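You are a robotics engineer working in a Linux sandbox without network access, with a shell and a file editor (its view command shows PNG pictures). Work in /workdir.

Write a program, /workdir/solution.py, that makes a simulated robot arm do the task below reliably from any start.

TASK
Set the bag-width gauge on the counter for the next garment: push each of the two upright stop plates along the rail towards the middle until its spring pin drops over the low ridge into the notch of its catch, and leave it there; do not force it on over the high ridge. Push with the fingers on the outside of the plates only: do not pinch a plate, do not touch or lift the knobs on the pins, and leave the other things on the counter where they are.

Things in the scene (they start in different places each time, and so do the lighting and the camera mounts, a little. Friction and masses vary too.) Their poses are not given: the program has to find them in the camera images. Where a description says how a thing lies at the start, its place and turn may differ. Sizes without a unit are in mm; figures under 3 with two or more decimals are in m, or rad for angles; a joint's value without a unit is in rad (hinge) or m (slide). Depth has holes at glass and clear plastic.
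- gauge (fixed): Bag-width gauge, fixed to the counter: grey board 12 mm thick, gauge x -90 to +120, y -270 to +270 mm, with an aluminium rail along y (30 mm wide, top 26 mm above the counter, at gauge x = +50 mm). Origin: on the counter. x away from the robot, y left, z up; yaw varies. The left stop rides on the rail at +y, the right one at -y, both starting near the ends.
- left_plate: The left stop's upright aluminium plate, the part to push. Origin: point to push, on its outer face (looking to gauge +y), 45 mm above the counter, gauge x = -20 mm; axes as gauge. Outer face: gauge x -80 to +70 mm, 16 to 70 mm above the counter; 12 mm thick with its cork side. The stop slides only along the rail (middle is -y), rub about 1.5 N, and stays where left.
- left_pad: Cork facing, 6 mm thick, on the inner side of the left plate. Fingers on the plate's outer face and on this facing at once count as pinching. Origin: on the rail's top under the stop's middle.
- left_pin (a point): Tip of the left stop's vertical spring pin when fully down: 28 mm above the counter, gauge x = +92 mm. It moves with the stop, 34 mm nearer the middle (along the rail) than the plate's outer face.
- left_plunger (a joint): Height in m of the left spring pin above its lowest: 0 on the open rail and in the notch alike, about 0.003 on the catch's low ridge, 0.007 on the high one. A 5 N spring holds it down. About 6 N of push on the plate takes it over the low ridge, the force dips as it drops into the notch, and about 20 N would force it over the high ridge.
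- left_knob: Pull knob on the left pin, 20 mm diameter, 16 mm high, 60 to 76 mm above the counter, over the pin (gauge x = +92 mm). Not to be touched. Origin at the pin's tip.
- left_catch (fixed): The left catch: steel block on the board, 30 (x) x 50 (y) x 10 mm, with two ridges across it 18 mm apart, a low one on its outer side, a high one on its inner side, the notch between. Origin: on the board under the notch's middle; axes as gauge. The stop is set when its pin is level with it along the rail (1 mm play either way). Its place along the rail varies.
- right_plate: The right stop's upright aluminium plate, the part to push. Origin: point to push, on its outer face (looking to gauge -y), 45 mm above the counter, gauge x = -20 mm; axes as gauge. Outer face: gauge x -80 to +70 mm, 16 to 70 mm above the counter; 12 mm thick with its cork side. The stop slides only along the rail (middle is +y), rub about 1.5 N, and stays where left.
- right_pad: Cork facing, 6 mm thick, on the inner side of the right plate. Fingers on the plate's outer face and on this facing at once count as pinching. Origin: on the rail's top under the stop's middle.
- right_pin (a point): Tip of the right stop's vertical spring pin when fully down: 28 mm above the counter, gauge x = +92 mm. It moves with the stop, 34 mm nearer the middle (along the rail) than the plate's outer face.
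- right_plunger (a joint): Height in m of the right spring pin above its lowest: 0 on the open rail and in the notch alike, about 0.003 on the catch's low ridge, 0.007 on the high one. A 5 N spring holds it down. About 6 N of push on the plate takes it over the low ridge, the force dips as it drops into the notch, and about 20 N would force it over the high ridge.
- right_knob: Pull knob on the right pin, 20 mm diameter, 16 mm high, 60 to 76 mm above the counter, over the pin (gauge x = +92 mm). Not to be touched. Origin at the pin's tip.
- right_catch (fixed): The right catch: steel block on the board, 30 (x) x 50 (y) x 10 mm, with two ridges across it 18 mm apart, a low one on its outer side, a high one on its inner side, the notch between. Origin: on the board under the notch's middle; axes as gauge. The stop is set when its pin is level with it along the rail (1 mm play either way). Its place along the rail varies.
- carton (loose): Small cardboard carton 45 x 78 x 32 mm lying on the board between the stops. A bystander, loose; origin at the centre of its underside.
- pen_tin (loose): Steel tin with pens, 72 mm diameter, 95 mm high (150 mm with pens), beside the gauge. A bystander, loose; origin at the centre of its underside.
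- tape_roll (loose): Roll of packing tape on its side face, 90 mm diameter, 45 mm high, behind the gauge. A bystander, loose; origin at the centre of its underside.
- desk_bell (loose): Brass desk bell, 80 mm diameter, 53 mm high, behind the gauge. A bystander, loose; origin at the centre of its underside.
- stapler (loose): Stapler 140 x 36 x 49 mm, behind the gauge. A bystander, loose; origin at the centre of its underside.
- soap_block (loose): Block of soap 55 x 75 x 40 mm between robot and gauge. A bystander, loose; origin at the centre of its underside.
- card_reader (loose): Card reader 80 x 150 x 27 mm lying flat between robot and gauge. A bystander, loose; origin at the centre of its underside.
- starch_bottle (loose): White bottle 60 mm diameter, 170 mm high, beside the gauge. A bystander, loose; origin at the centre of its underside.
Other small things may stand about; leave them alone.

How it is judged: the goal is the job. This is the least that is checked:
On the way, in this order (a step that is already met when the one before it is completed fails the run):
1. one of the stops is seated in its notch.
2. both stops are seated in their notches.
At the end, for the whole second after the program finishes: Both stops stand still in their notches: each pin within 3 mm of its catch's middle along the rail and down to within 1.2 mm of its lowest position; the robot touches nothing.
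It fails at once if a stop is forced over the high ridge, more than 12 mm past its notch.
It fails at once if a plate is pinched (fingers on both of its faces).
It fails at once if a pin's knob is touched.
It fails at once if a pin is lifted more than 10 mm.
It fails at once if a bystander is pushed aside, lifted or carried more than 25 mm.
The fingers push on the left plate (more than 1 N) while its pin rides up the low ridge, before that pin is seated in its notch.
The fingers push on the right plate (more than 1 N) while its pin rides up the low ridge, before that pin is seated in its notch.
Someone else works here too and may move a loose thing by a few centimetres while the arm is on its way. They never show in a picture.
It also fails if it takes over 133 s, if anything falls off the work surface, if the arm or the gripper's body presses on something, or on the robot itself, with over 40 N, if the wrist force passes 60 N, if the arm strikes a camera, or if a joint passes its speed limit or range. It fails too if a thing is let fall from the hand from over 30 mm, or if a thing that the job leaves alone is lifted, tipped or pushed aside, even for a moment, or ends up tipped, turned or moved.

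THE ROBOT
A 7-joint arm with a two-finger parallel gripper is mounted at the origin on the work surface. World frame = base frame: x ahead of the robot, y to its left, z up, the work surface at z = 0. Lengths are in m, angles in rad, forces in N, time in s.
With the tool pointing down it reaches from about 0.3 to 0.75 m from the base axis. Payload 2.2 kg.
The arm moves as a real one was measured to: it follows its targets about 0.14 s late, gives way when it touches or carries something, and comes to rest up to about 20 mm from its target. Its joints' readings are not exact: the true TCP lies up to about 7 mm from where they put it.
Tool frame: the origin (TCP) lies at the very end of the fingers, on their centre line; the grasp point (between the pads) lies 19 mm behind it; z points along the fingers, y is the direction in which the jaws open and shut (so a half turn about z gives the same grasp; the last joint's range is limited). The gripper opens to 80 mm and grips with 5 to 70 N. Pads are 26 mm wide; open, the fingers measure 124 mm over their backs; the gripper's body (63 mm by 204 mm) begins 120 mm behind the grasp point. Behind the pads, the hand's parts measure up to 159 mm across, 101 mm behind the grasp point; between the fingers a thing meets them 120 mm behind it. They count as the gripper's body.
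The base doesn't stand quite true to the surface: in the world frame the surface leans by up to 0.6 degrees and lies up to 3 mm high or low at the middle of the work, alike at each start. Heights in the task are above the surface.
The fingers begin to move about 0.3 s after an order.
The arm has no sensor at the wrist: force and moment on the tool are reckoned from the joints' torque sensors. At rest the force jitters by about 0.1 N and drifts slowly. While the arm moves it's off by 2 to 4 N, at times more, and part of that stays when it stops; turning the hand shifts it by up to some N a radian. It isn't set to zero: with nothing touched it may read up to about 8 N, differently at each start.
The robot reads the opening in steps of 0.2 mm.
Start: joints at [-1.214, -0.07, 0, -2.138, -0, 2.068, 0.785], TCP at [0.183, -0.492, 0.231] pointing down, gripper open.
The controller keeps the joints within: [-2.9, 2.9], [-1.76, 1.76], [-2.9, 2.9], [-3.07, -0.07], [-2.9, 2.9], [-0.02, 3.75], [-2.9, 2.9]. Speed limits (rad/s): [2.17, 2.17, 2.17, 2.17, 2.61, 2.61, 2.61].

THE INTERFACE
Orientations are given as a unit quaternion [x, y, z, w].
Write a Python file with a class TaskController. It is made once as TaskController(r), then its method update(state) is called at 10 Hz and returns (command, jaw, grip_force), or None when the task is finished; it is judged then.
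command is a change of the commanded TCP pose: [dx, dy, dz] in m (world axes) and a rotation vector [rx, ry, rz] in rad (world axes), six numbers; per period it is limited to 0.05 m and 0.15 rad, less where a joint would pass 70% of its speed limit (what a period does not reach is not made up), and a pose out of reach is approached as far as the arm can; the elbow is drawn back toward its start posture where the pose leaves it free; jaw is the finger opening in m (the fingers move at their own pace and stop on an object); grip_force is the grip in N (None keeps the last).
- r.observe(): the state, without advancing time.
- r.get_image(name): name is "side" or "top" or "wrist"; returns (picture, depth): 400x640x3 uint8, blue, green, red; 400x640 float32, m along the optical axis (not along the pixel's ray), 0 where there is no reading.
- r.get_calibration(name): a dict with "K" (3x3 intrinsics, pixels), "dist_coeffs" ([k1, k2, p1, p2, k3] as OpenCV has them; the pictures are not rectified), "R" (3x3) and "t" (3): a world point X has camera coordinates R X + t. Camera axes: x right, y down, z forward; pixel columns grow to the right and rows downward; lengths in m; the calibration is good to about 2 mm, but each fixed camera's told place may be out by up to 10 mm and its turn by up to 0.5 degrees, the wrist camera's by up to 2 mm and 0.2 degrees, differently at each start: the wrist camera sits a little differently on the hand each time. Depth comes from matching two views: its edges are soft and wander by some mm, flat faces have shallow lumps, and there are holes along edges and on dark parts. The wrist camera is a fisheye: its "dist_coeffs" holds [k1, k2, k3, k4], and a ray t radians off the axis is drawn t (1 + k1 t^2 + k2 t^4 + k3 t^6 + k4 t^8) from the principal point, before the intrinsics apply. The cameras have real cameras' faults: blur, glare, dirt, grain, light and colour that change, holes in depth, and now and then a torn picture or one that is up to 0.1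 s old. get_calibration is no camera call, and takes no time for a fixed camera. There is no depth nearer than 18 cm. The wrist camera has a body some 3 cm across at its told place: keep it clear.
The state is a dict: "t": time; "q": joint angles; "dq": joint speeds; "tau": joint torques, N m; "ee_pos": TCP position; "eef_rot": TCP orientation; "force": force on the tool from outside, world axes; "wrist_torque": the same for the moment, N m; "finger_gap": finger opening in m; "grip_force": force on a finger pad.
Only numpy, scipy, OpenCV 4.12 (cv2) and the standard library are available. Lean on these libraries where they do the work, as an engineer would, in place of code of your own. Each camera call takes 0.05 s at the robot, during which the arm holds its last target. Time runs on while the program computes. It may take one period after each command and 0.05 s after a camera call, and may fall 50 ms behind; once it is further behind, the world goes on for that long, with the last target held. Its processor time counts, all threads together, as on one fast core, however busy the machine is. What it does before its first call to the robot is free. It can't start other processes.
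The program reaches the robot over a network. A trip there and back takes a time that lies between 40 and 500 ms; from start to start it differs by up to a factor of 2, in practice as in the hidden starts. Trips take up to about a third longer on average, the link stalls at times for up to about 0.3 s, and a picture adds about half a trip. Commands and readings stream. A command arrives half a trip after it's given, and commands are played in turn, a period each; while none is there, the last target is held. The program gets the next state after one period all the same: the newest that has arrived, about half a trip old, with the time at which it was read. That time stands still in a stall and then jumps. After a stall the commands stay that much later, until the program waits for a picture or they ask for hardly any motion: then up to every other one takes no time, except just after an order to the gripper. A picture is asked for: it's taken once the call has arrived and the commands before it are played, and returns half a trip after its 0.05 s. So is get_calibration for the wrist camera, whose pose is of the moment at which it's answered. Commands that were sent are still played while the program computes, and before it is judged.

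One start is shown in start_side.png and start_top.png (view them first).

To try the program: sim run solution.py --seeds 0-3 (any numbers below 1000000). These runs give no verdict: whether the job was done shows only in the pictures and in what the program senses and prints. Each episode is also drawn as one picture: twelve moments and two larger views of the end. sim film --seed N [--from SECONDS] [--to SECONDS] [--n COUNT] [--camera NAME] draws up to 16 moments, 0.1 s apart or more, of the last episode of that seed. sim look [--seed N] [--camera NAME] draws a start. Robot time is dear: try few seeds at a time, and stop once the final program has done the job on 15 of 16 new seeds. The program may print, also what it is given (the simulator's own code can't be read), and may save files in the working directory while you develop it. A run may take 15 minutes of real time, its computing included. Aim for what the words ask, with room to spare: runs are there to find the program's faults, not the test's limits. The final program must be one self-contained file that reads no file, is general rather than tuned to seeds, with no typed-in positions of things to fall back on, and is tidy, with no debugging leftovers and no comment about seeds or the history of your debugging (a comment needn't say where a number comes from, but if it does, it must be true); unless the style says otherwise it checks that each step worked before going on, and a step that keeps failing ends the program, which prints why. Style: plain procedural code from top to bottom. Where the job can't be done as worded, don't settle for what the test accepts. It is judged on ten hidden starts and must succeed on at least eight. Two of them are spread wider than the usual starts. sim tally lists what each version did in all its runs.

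View /workdir/start_side.png

View /workdir/start_top.png

```bash
cd /workdir; ls -la; sim --help; nproc; python3 -c "import matplotlib; print(matplotlib.__version__)"; python3 --version
```

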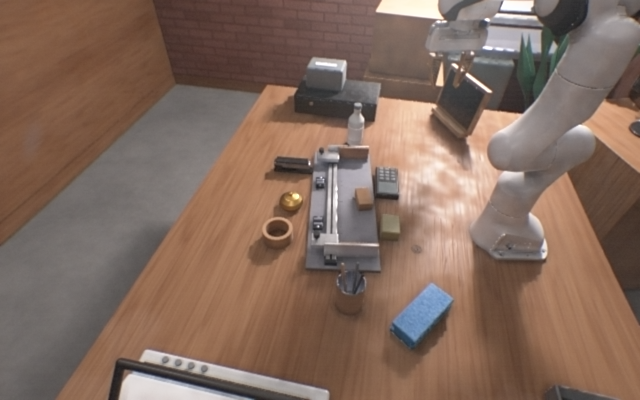

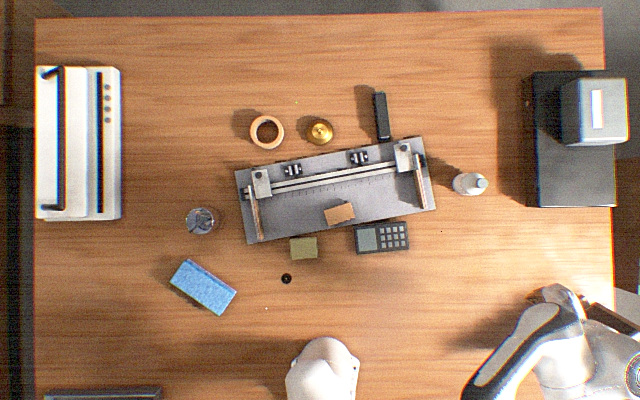

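```text
total 780
drwxr-xr-x  3 agent agent   4096 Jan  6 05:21 .
drwxr-xr-x 23 root  root    4096 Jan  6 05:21 ..
drwxr-xr-x  2 agent agent   4096 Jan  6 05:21 pics
-rw-r--r--  1 agent agent 288723 Jan  1  1970 start_side.png
-rw-r--r--  1 agent agent 492008 Jan  1  1970 start_top.png
usage: sim [-h] {run,look,film,tally} ...

positional arguments:
  {run,look,film,tally}

options:
  -h, --help            show this help message and exit
4
Python 3.13.15
Traceback (most recent call last):
  File "<string>", line 1, in <module>
    import matplotlib; print(matplotlib.__version__)
    ^^^^^^^^^^^^^^^^^
ModuleNotFoundError: No module named 'matplotlib'
```

```bash
cd /workdir; for c in run look film tally; do sim $c --help; done; for s in 1 2 3 4; do sim look --seed $s --camera top; done; ls pics
```

```text
usage: sim run [-h] [--seeds SEEDS] [--film] program

positional arguments:
  program

options:
  -h, --help     show this help message and exit
  --seeds SEEDS
  --film
usage: sim look [-h] [--seed SEED] [--camera CAMERA]

options:
  -h, --help       show this help message and exit
  --seed SEED
  --camera CAMERA
usage: sim film [-h] [--seed SEED] [--from START] [--to STOP] [--n N]
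                [--camera CAMERA]

options:
  -h, --help       show this help message and exit
  --seed SEED
  --from START
  --to STOP
  --n N
  --camera CAMERA
usage: sim tally [-h] [program]

positional arguments:
  program

options:
  -h, --help  show this help message and exit
picture: /workdir/pics/look_1.png
picture: /workdir/pics/look_2.png
picture: /workdir/pics/look_3.png
picture: /workdir/pics/look_4.png
look_1.png
look_2.png
look_3.png
look_4.png
```

```bash
cd /workdir; python3 -c "
import cv2,numpy as np
a=[cv2.imread(f'pics/look_{i}.png') for i in (1,2,3,4)]
print(a[0].shape)
cv2.imwrite('m.png',np.vstack([np.hstack(a[:2]),np.hstack(a[2:])]))"
```

View /workdir/m.png

```text
(400, 640, 3)
```

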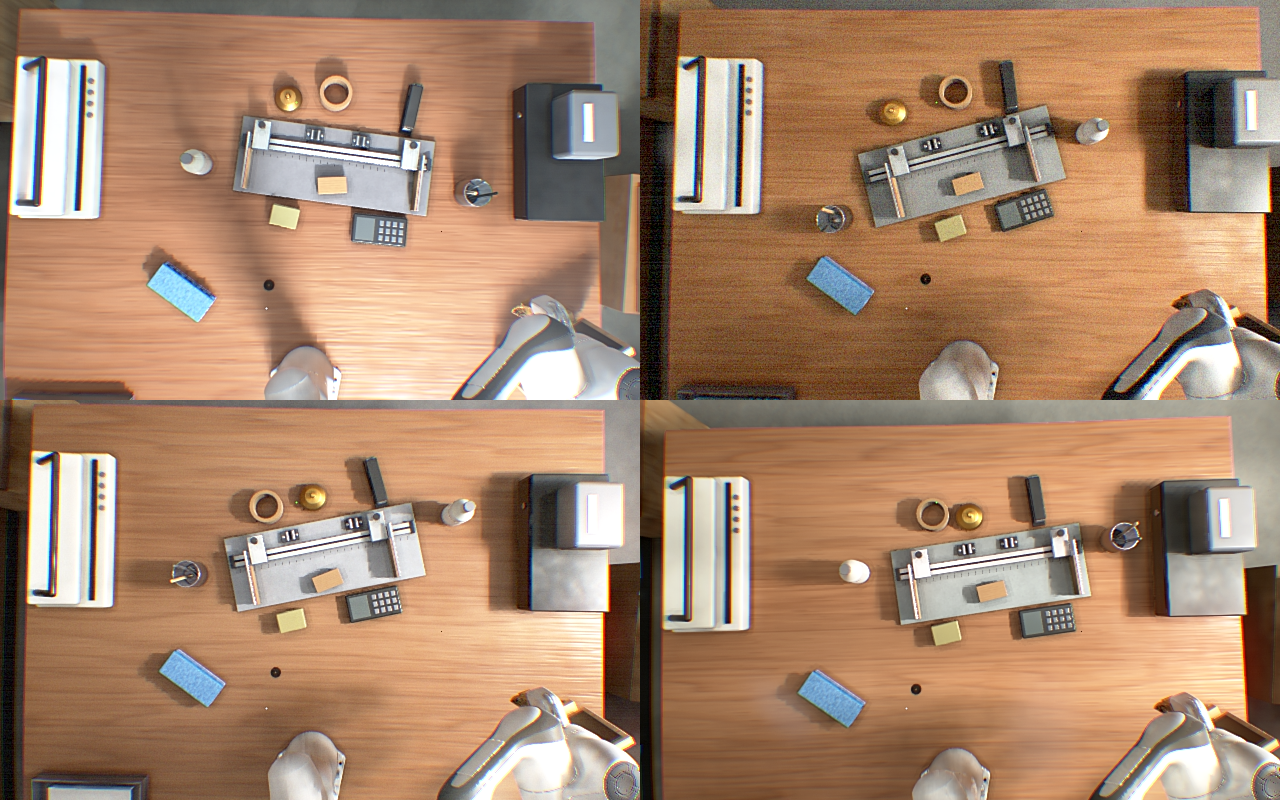

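```bash
cd /workdir; mkdir -p d; cat > probe.py <<'E'
import numpy as np, pickle, time
from scipy.spatial.transform import Rotation as Rot
class TaskController:
    def __init__(s,r):
        s.r=r; s.g=s.run(); s.tag=str(int(time.time()*10)%100000); s.log=[]; s.shots=[]
    def update(s,st):
        s.st=st; s.log.append(st)
        try: return next(s.g)
        except StopIteration:
            pickle.dump((s.shots,s.log),open(f'/workdir/d/probe_{s.tag}.pkl','wb')); return None
    def shot(s,n):
        im,d=s.r.get_image(n); c=s.r.get_calibration(n); s.shots.append((n,im,d,c,s.r.observe()))
    def go(s,p,R,n):
        dp=(np.array(p)-s.p); dr=(R*s.R.inv()).as_rotvec()
        u=np.linspace(0,1,n+1); u=np.diff(u*u*(3-2*u))
        for k in u: yield (list(dp*k)+list(dr*k),0.0,20)
        s.p=np.array(p); s.R=R
        for k in range(12): yield ([0]*6,0.0,20)
        print(s.st['t'],p,np.round(s.st['ee_pos'],4),np.round((Rot.from_quat(s.st['eef_rot'])*R.inv()).as_rotvec(),3),np.round(s.st['q'],2),np.round(s.st['force'],1))
    def run(s):
        s.p=np.array(s.st['ee_pos']); s.R=Rot.from_quat(s.st['eef_rot']); print(s.R.as_matrix(),s.st)
        for n in ('top','top','top','side','wrist'): s.shot(n)
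        c=s.shots[-1][3]; print(c, s.shots[0][3], s.shots[3][3])
        print('cam in tool',s.R.inv().apply(-np.array(c['R']).T@c['t']-s.p), s.R.as_matrix().T@np.array(c['R']).T)
        D=lambda y: Rot.from_euler('z',y)*Rot.from_euler('x',np.pi)
        yield from s.go([0.3,-0.35,0.3],D(-1.2),15)
        yield from s.go([0.48,-0.2,0.25],D(-1.2),15); s.shot('wrist')
        yield from s.go([0.48,-0.12,0.2],D(0),20); s.shot('wrist')
        yield from s.go([0.48,0.12,0.2],D(0),20); s.shot('wrist');s.shot('top')
        yield from s.go([0.48,0.12,0.14],D(0),10); s.shot('wrist');s.shot('side')
E
sim run probe.py --seeds 0
```

```text
seed 0: ran (23.33 s)
  peaks (forces smoothed over 0.04 s; joint_speed as a share of its limit): {'wrist_N': 0.86, 'joint_speed': 0.3}
  printed:
    [[ 3.49286745e-01 -9.37015775e-01 -4.54441622e-04]
     [-9.37015000e-01 -3.49287040e-01  1.20536664e-03]
     [-1.28817813e-03  4.80002688e-06 -9.99999170e-01]] {'t': 0.0, 'q': array([-1.21401866e+00, -6.88713750e-02,  6.75152559e-05, -2.13793252e+00,
           -1.23841454e-07,  2.06777296e+00,  7.85034971e-01]), 'dq': array([-7.62768711e-04, -4.66733988e-04, -8.51312401e-04, -2.43778309e-04,
           -7.26864075e-05,  1.29983737e-03,  2.93242980e-05]), 'tau': array([ -1.69986868, -29.8903598 ,  -1.75385181,  24.98201847,
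             0.19046662,   3.15573451,   0.03443987]), 'ee_pos': array([ 0.18335518, -0.49182722,  0.23046985]), 'eef_rot': array([ 8.21366690e-01, -5.70400163e-01, -5.30402490e-04, -3.65417367e-04]), 'force': array([ 2.10826482,  2.19348562, -3.5555268 ]), 'wrist_torque': array([ 0.35380894, -0.18958753,  0.0921182 ]), 'grip_force': 0.0, 'finger_gap': 0.080432}
    {'K': array([[237.05,   0.  , 319.5 ],
           [  0.  , 237.6 , 199.5 ],
           [  0.  ,   0.  ,   1.  ]]), 'dist_coeffs': array([0.3497, 0.0012, 0.    , 0.    ]), 'R': array([[-9.36973018e-01, -3.49401623e-01,  2.63669597e-04],
           [-3.37868308e-01,  9.06236471e-01,  2.54126867e-01],
           [-8.90312868e-02,  2.38020932e-01, -9.67170857e-01]]), 't': array([-0.00500983,  0.47311586,  0.55433163])} {'K': array([[479.2,   0. , 321.4],
           [  0. , 479.2, 170.7],
           [  0. ,   0. ,   1. ]]), 'dist_coeffs': array([ 0.16, -0.22,  0.  ,  0.  ,  0.  ]), 'R': array([[ 0.00828993, -0.99995532, -0.00454209],
           [-0.99810661, -0.00799759, -0.06098556],
           [ 0.06094651,  0.00503905, -0.99812831]]), 't': array([-0.02364249,  0.54110712,  1.32890816])} {'K': array([[366.26666667,   0.        , 319.5       ],
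           [  0.        , 366.26666667, 199.5       ],
           [  0.        ,   0.        ,   1.        ]]), 'dist_coeffs': array([-0.05,  0.06,  0.  ,  0.  ,  0.  ]), 'R': array([[-0.97932314, -0.20222654, -0.00553213],
           [-0.13540257,  0.67554171, -0.72478241],
           [ 0.15030742, -0.70904713, -0.68895562]]), 't': array([0.52289202, 0.12527693, 1.12324113])}
    cam in tool [ 0.07332266  0.00484569 -0.185528  ] [[ 1.21967138e-04 -9.67497450e-01 -2.52880743e-01]
     [ 9.99999959e-01  5.24999757e-05  2.81451009e-04]
     [-2.59026901e-04 -2.52880767e-01  9.67497416e-01]]
    5.725 [0.3, -0.35, 0.3] [ 0.3028 -0.3578  0.2959] [-0.005  0.01   0.019] [-1.   -0.28  0.13 -2.19  0.03  1.91  1.08] [ 0.4  1.3 -5. ]
    8.4167 [0.48, -0.2, 0.25] [ 0.4742 -0.1966  0.2475] [0.01  0.004 0.014] [-0.63 -0.11  0.23 -2.14  0.04  2.02  1.55] [ 2.   3.4 -4.2]
    12.55 [0.48, -0.12, 0.2] [ 0.482  -0.1165  0.1976] [ 0.02   0.012 -0.016] [-0.34 -0.11  0.09 -2.27  0.03  2.14  0.54] [-3.2 -0.2 -4.3]
    16.675 [0.48, 0.12, 0.2] [0.4747 0.1161 0.1974] [-0.003  0.009  0.015] [ 0.05 -0.14  0.19 -2.3   0.03  2.16  0.99] [-4.6  0.9 -4.8]
    20.3667 [0.48, 0.12, 0.14] [0.4773 0.1212 0.14  ] [0.015 0.016 0.009] [ 0.14 -0.04  0.1  -2.35  0.03  2.3   1.  ] [-3.6  1.  -2.6]
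seed 0 drawn, picture: /workdir/pics/film_1_0.png
1 run
```

```bash
cd /workdir; cat > v.py <<'E'
import pickle,glob,cv2,numpy as np,sys
shots,log=pickle.load(open(sorted(glob.glob('d/probe*'))[-1],'rb'))
rows=[]
for n,im,d,c,st in shots:
    if n=='wrist':
        rows.append(np.hstack([im,cv2.applyColorMap(np.clip((d-0.15)/0.4*255,0,255).astype('u1'),cv2.COLORMAP_JET)]))
cv2.imwrite('m.png',np.vstack(rows[1:]))
n,im,d,c,st=shots[0]
cv2.imwrite('m2.png',cv2.resize(np.vstack([im[80:290,160:520],cv2.applyColorMap(np.clip((1.39-d)/0.12*255,0,255).astype('u1'),cv2.COLORMAP_JET)[80:290,160:520]]),None,fx=3,fy=3))
E
python3 v.py
```

View /workdir/m.png

View /workdir/m2.png

View /workdir/pics/film_1_0.png

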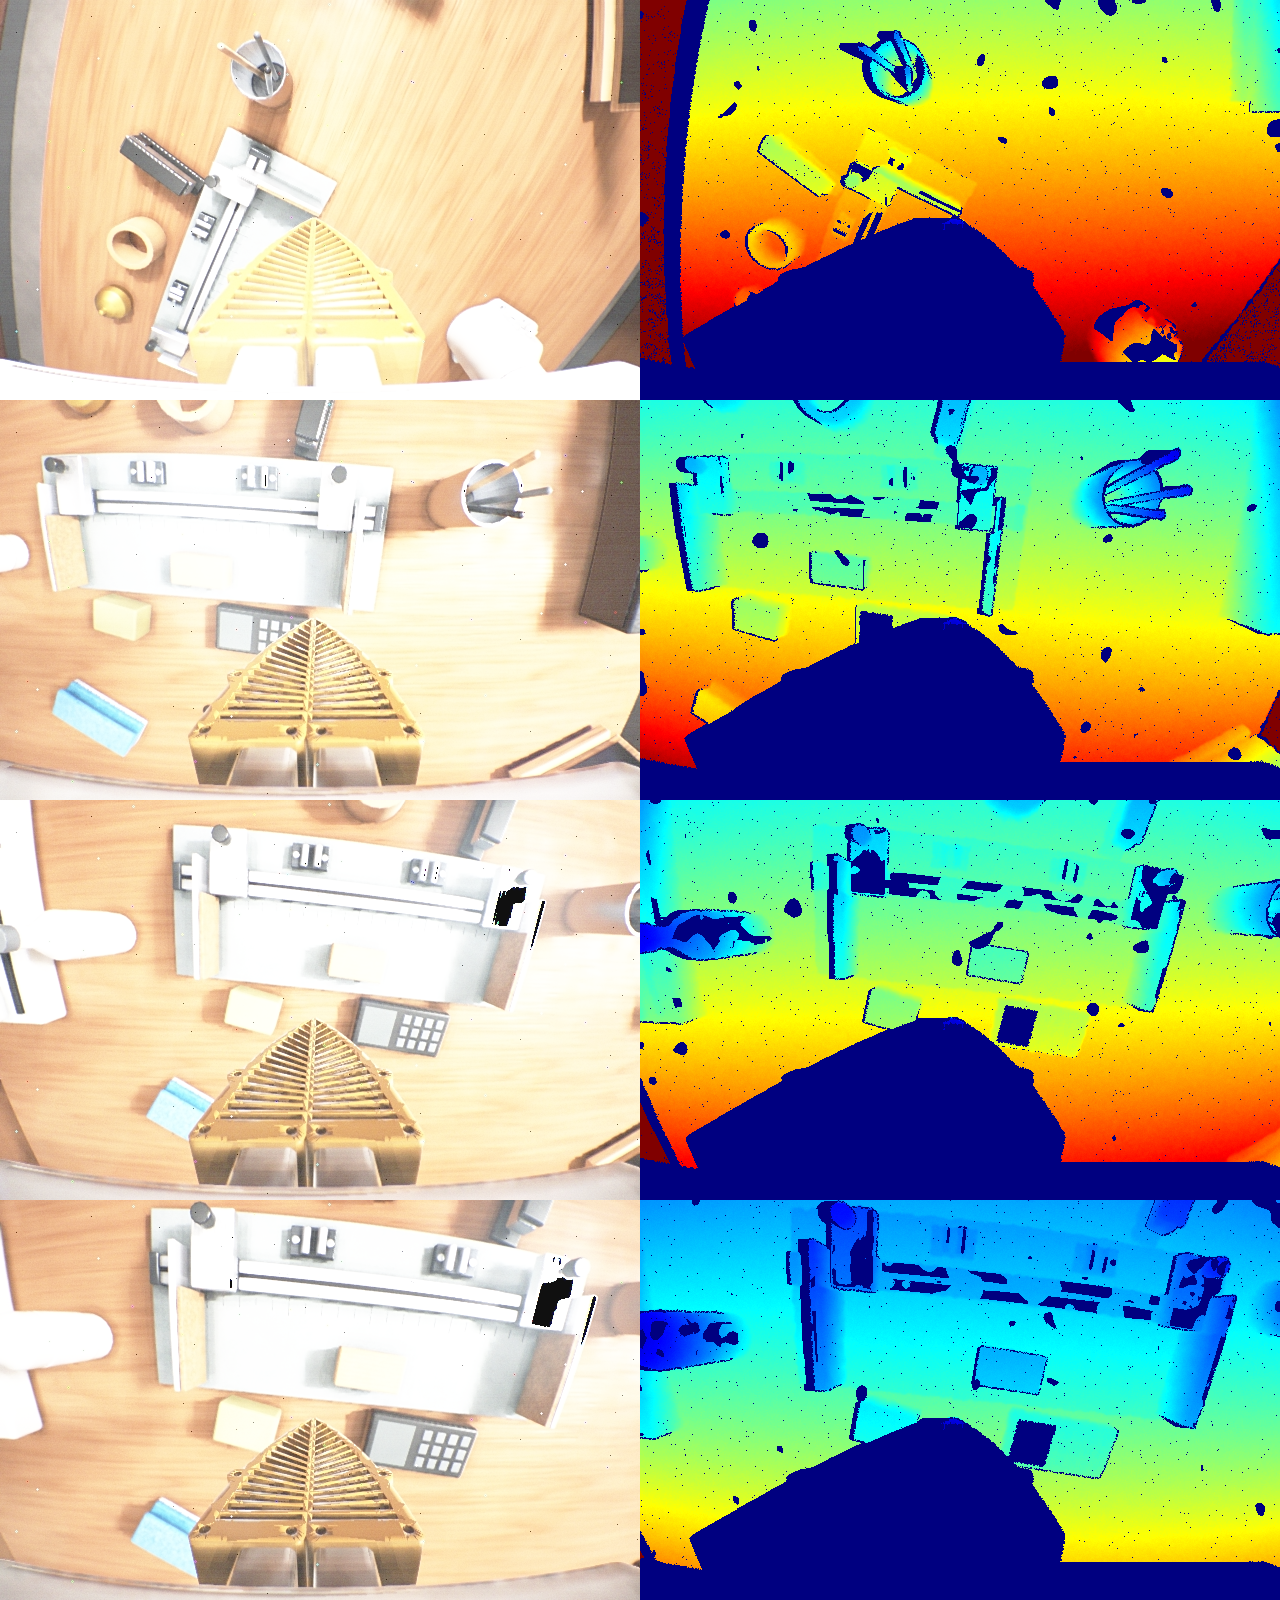

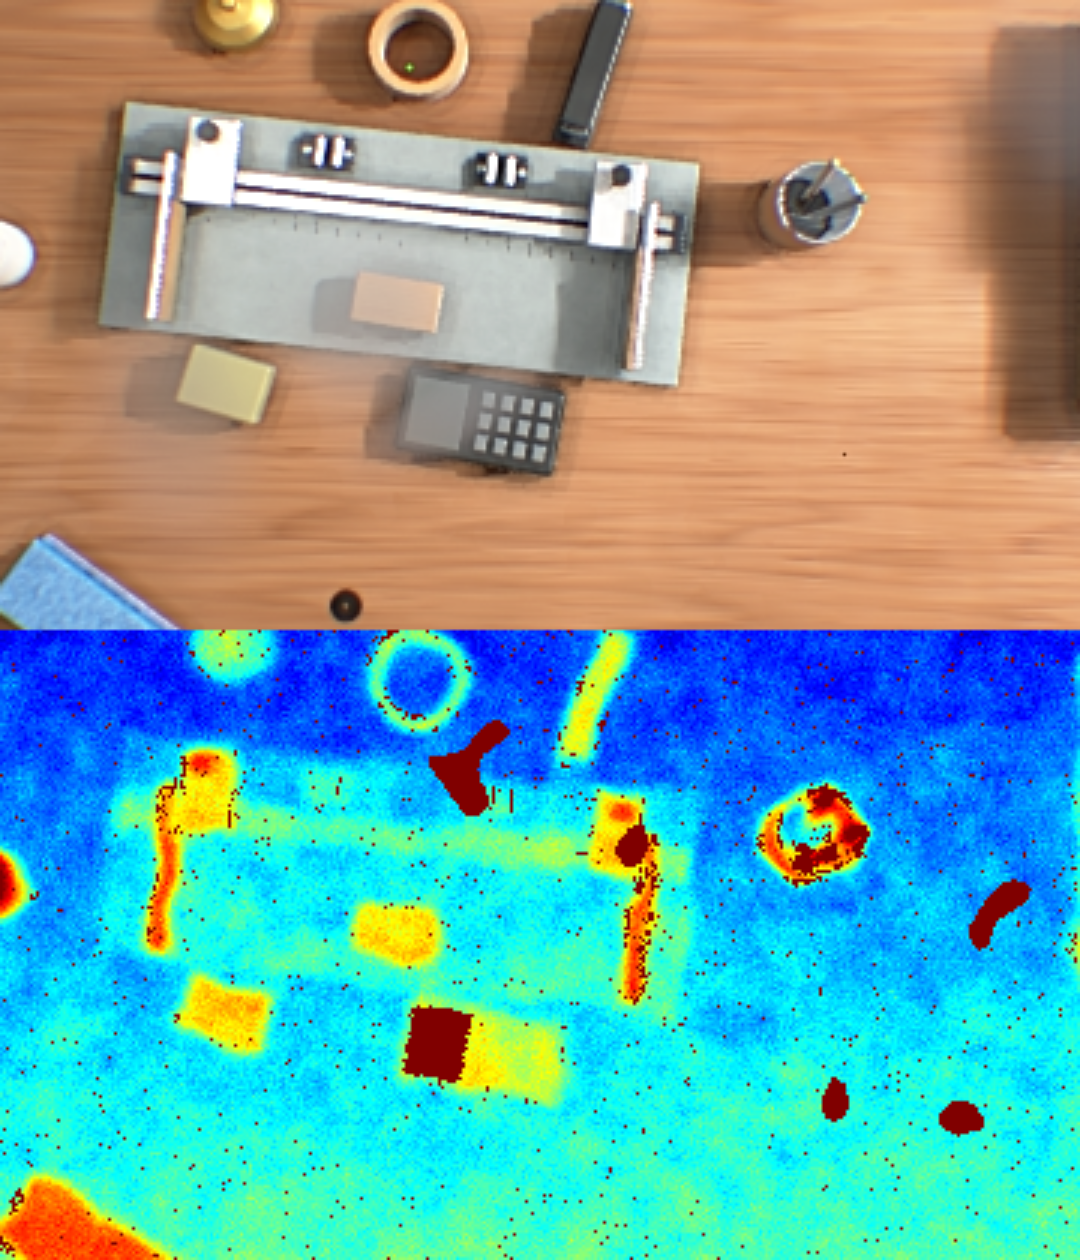

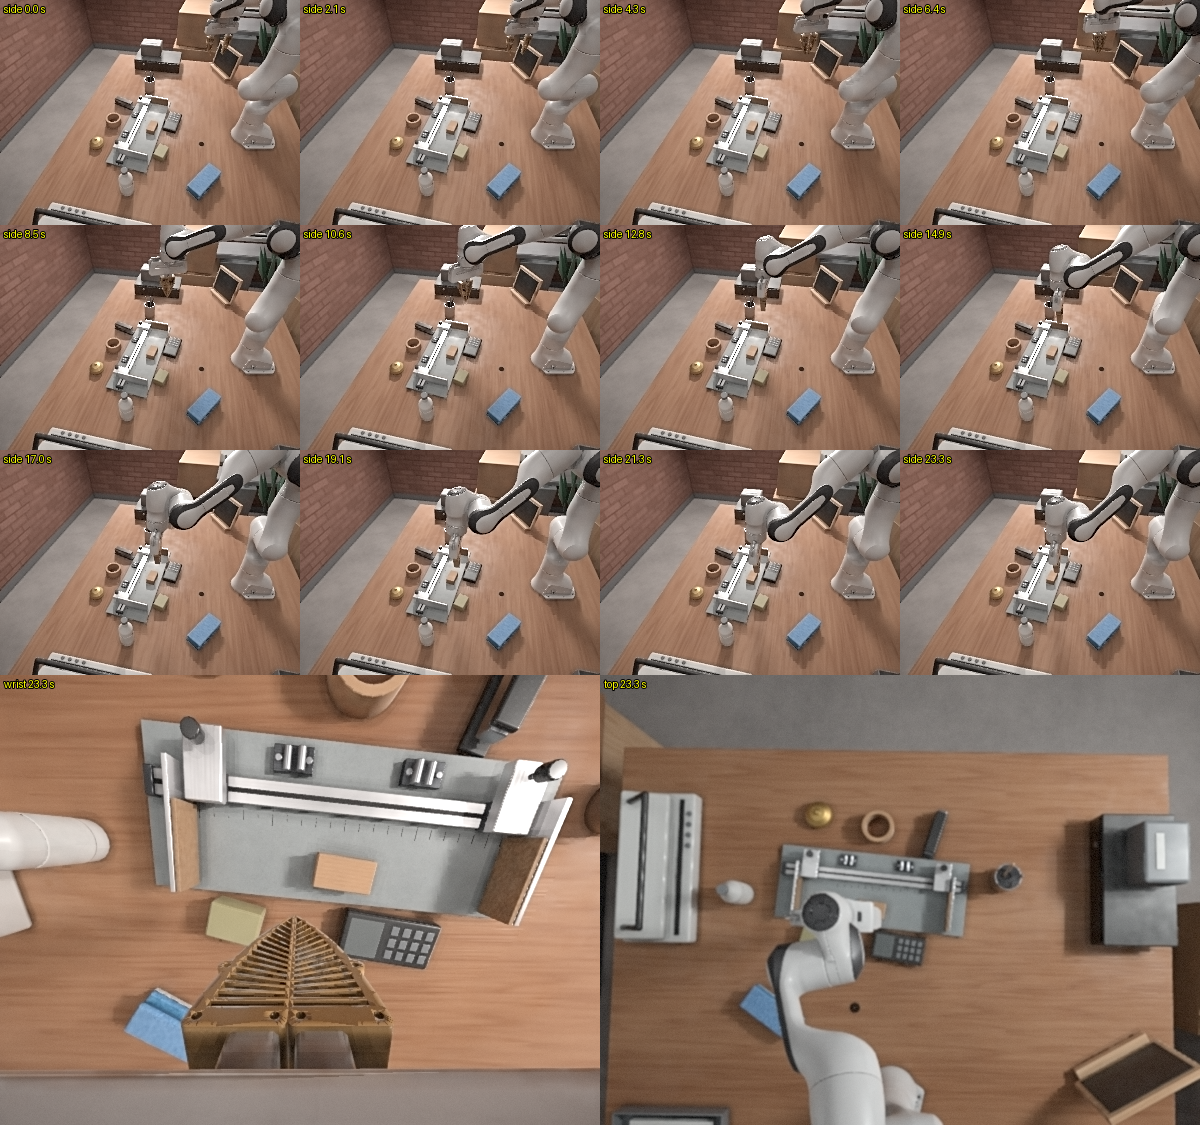

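```bash
cd /workdir; cat > lib.py <<'E'
import numpy as np, cv2
from scipy.spatial.transform import Rotation as Rot
def cloud(name,d,c,step=1):
    v,u=np.mgrid[0:d.shape[0]:step,0:d.shape[1]:step]; z=d[::step,::step]; ok=z>0
    px=np.stack([u[ok],v[ok]],1).astype(float)[:,None]
    f=cv2.fisheye.undistortPoints if name=='wrist' else cv2.undistortPoints
    n=f(px,np.array(c['K']),np.array(c['dist_coeffs']))[:,0]
    return (np.c_[n,np.ones(len(n))]*z[ok][:,None]-c['t'])@c['R']
def project(name,X,c):
    P=(X.reshape(-1,3)@c['R'].T+c['t'])[:,None]
    f=cv2.fisheye.projectPoints if name=='wrist' else cv2.projectPoints
    return f(P,np.zeros(3),np.zeros(3),c['K'],c['dist_coeffs'])[0].reshape(X.shape[:-1]+(2,)).astype('f4')
def plane(P):
    P=P[(abs(P[:,2])<0.04)&(P[:,0]>0.2)&(P[:,0]<0.9)&(abs(P[:,1])<0.55)]
    A=np.c_[P[:,:2],np.ones(len(P))]; w=np.array([0,0,np.median(P[:,2])])
    for t in (0.015,0.008,0.005,0.004,0.004):
        k=abs(P[:,2]-A@w)<t; w=np.linalg.lstsq(A[k],P[k,2],rcond=None)[0]
    return w
E
cat > v.py <<'E'
import pickle,glob
from lib import *
shots,log=pickle.load(open(sorted(glob.glob('d/probe*'))[-1],'rb'))
rows=[]
for n,im,d,c,st in shots:
    P=cloud(n,d,c); w=plane(P); R=Rot.from_quat(st['eef_rot'])
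    print(n,w,w@[.55,0,1], R.inv().apply(-c['R'].T@c['t']-st['ee_pos']))
for i in (0,6,8,10):
    n,im,d,c,st=shots[i];P=cloud(n,d,c); w=plane(P)
    x,y=np.meshgrid(np.arange(.72,.44,-.001),np.arange(.35,-.35,-.001),indexing='ij')
    uv=project(n,np.dstack([x,y,w[0]*x+w[1]*y+w[2]+.022]),c)
    o=cv2.remap(im,uv,None,cv2.INTER_CUBIC)
    H=np.zeros(x.shape);h=P[:,2]-P[:,:2]@w[:2]-w[2]
    a=np.round((.72-P[:,0])*1000).astype(int);b=np.round((.35-P[:,1])*1000).astype(int);k=(a>=0)&(a<x.shape[0])&(b>=0)&(b<x.shape[1])
    np.maximum.at(H,(a[k],b[k]),h[k]+.005); H=cv2.dilate(H,np.ones((3,3) if n=='top' else (2,2)))
    rows.append(np.hstack([o,cv2.applyColorMap(np.clip(H/.09*255,0,255).astype('u1'),cv2.COLORMAP_JET)]))
cv2.imwrite('m.png',np.vstack(rows))
cv2.imwrite('m2.png',cv2.resize(shots[10][1][0:230,130:430],None,fx=4,fy=4,interpolation=cv2.INTER_CUBIC))
E
python3 v.py
```

View /workdir/m.png

View /workdir/m2.png

```text
top [0.00083702 0.00344584 0.00667705] 0.0071374072292911565 [-0.34150866 -0.42128638 -1.12841995]
top [0.00050662 0.00372808 0.00680738] 0.007086022406649496 [-0.34149593 -0.42125577 -1.12843731]
top [0.00016967 0.0033272  0.00698485] 0.0070781667707723005 [-0.34148716 -0.42127914 -1.12840789]
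side [-0.00399914  0.00650478 -0.00586304] -0.008062570538220414 [-1.16594075 -0.62309038 -0.63559444]
wrist [ 0.0060094  -0.00274096 -0.00263839] 0.0006667753925523752 [ 0.07332295  0.00485149 -0.18552003]
wrist [ 0.01237298  0.00046573 -0.0036244 ] 0.0031807388772908275 [ 0.07331585  0.00484184 -0.18553441]
wrist [ 0.00998345  0.00159194 -0.00216636] 0.0033245407962299105 [ 0.07330672  0.00484553 -0.18552224]
wrist [ 0.01108367  0.00595826 -0.00268202] 0.003413995991455551 [ 0.07331693  0.00483716 -0.18554796]
top [-0.00030681  0.00399952  0.00731759] 0.007148851070098589 [-0.02766359  0.14141553 -1.16154415]
wrist [ 0.01127858  0.0052231  -0.00260509] 0.003598132182206521 [ 0.0733269   0.00483907 -0.1855556 ]
side [-0.00365509  0.005966   -0.00594562] -0.007955921507836552 [-0.12208013 -0.70861726 -0.71453054]
```

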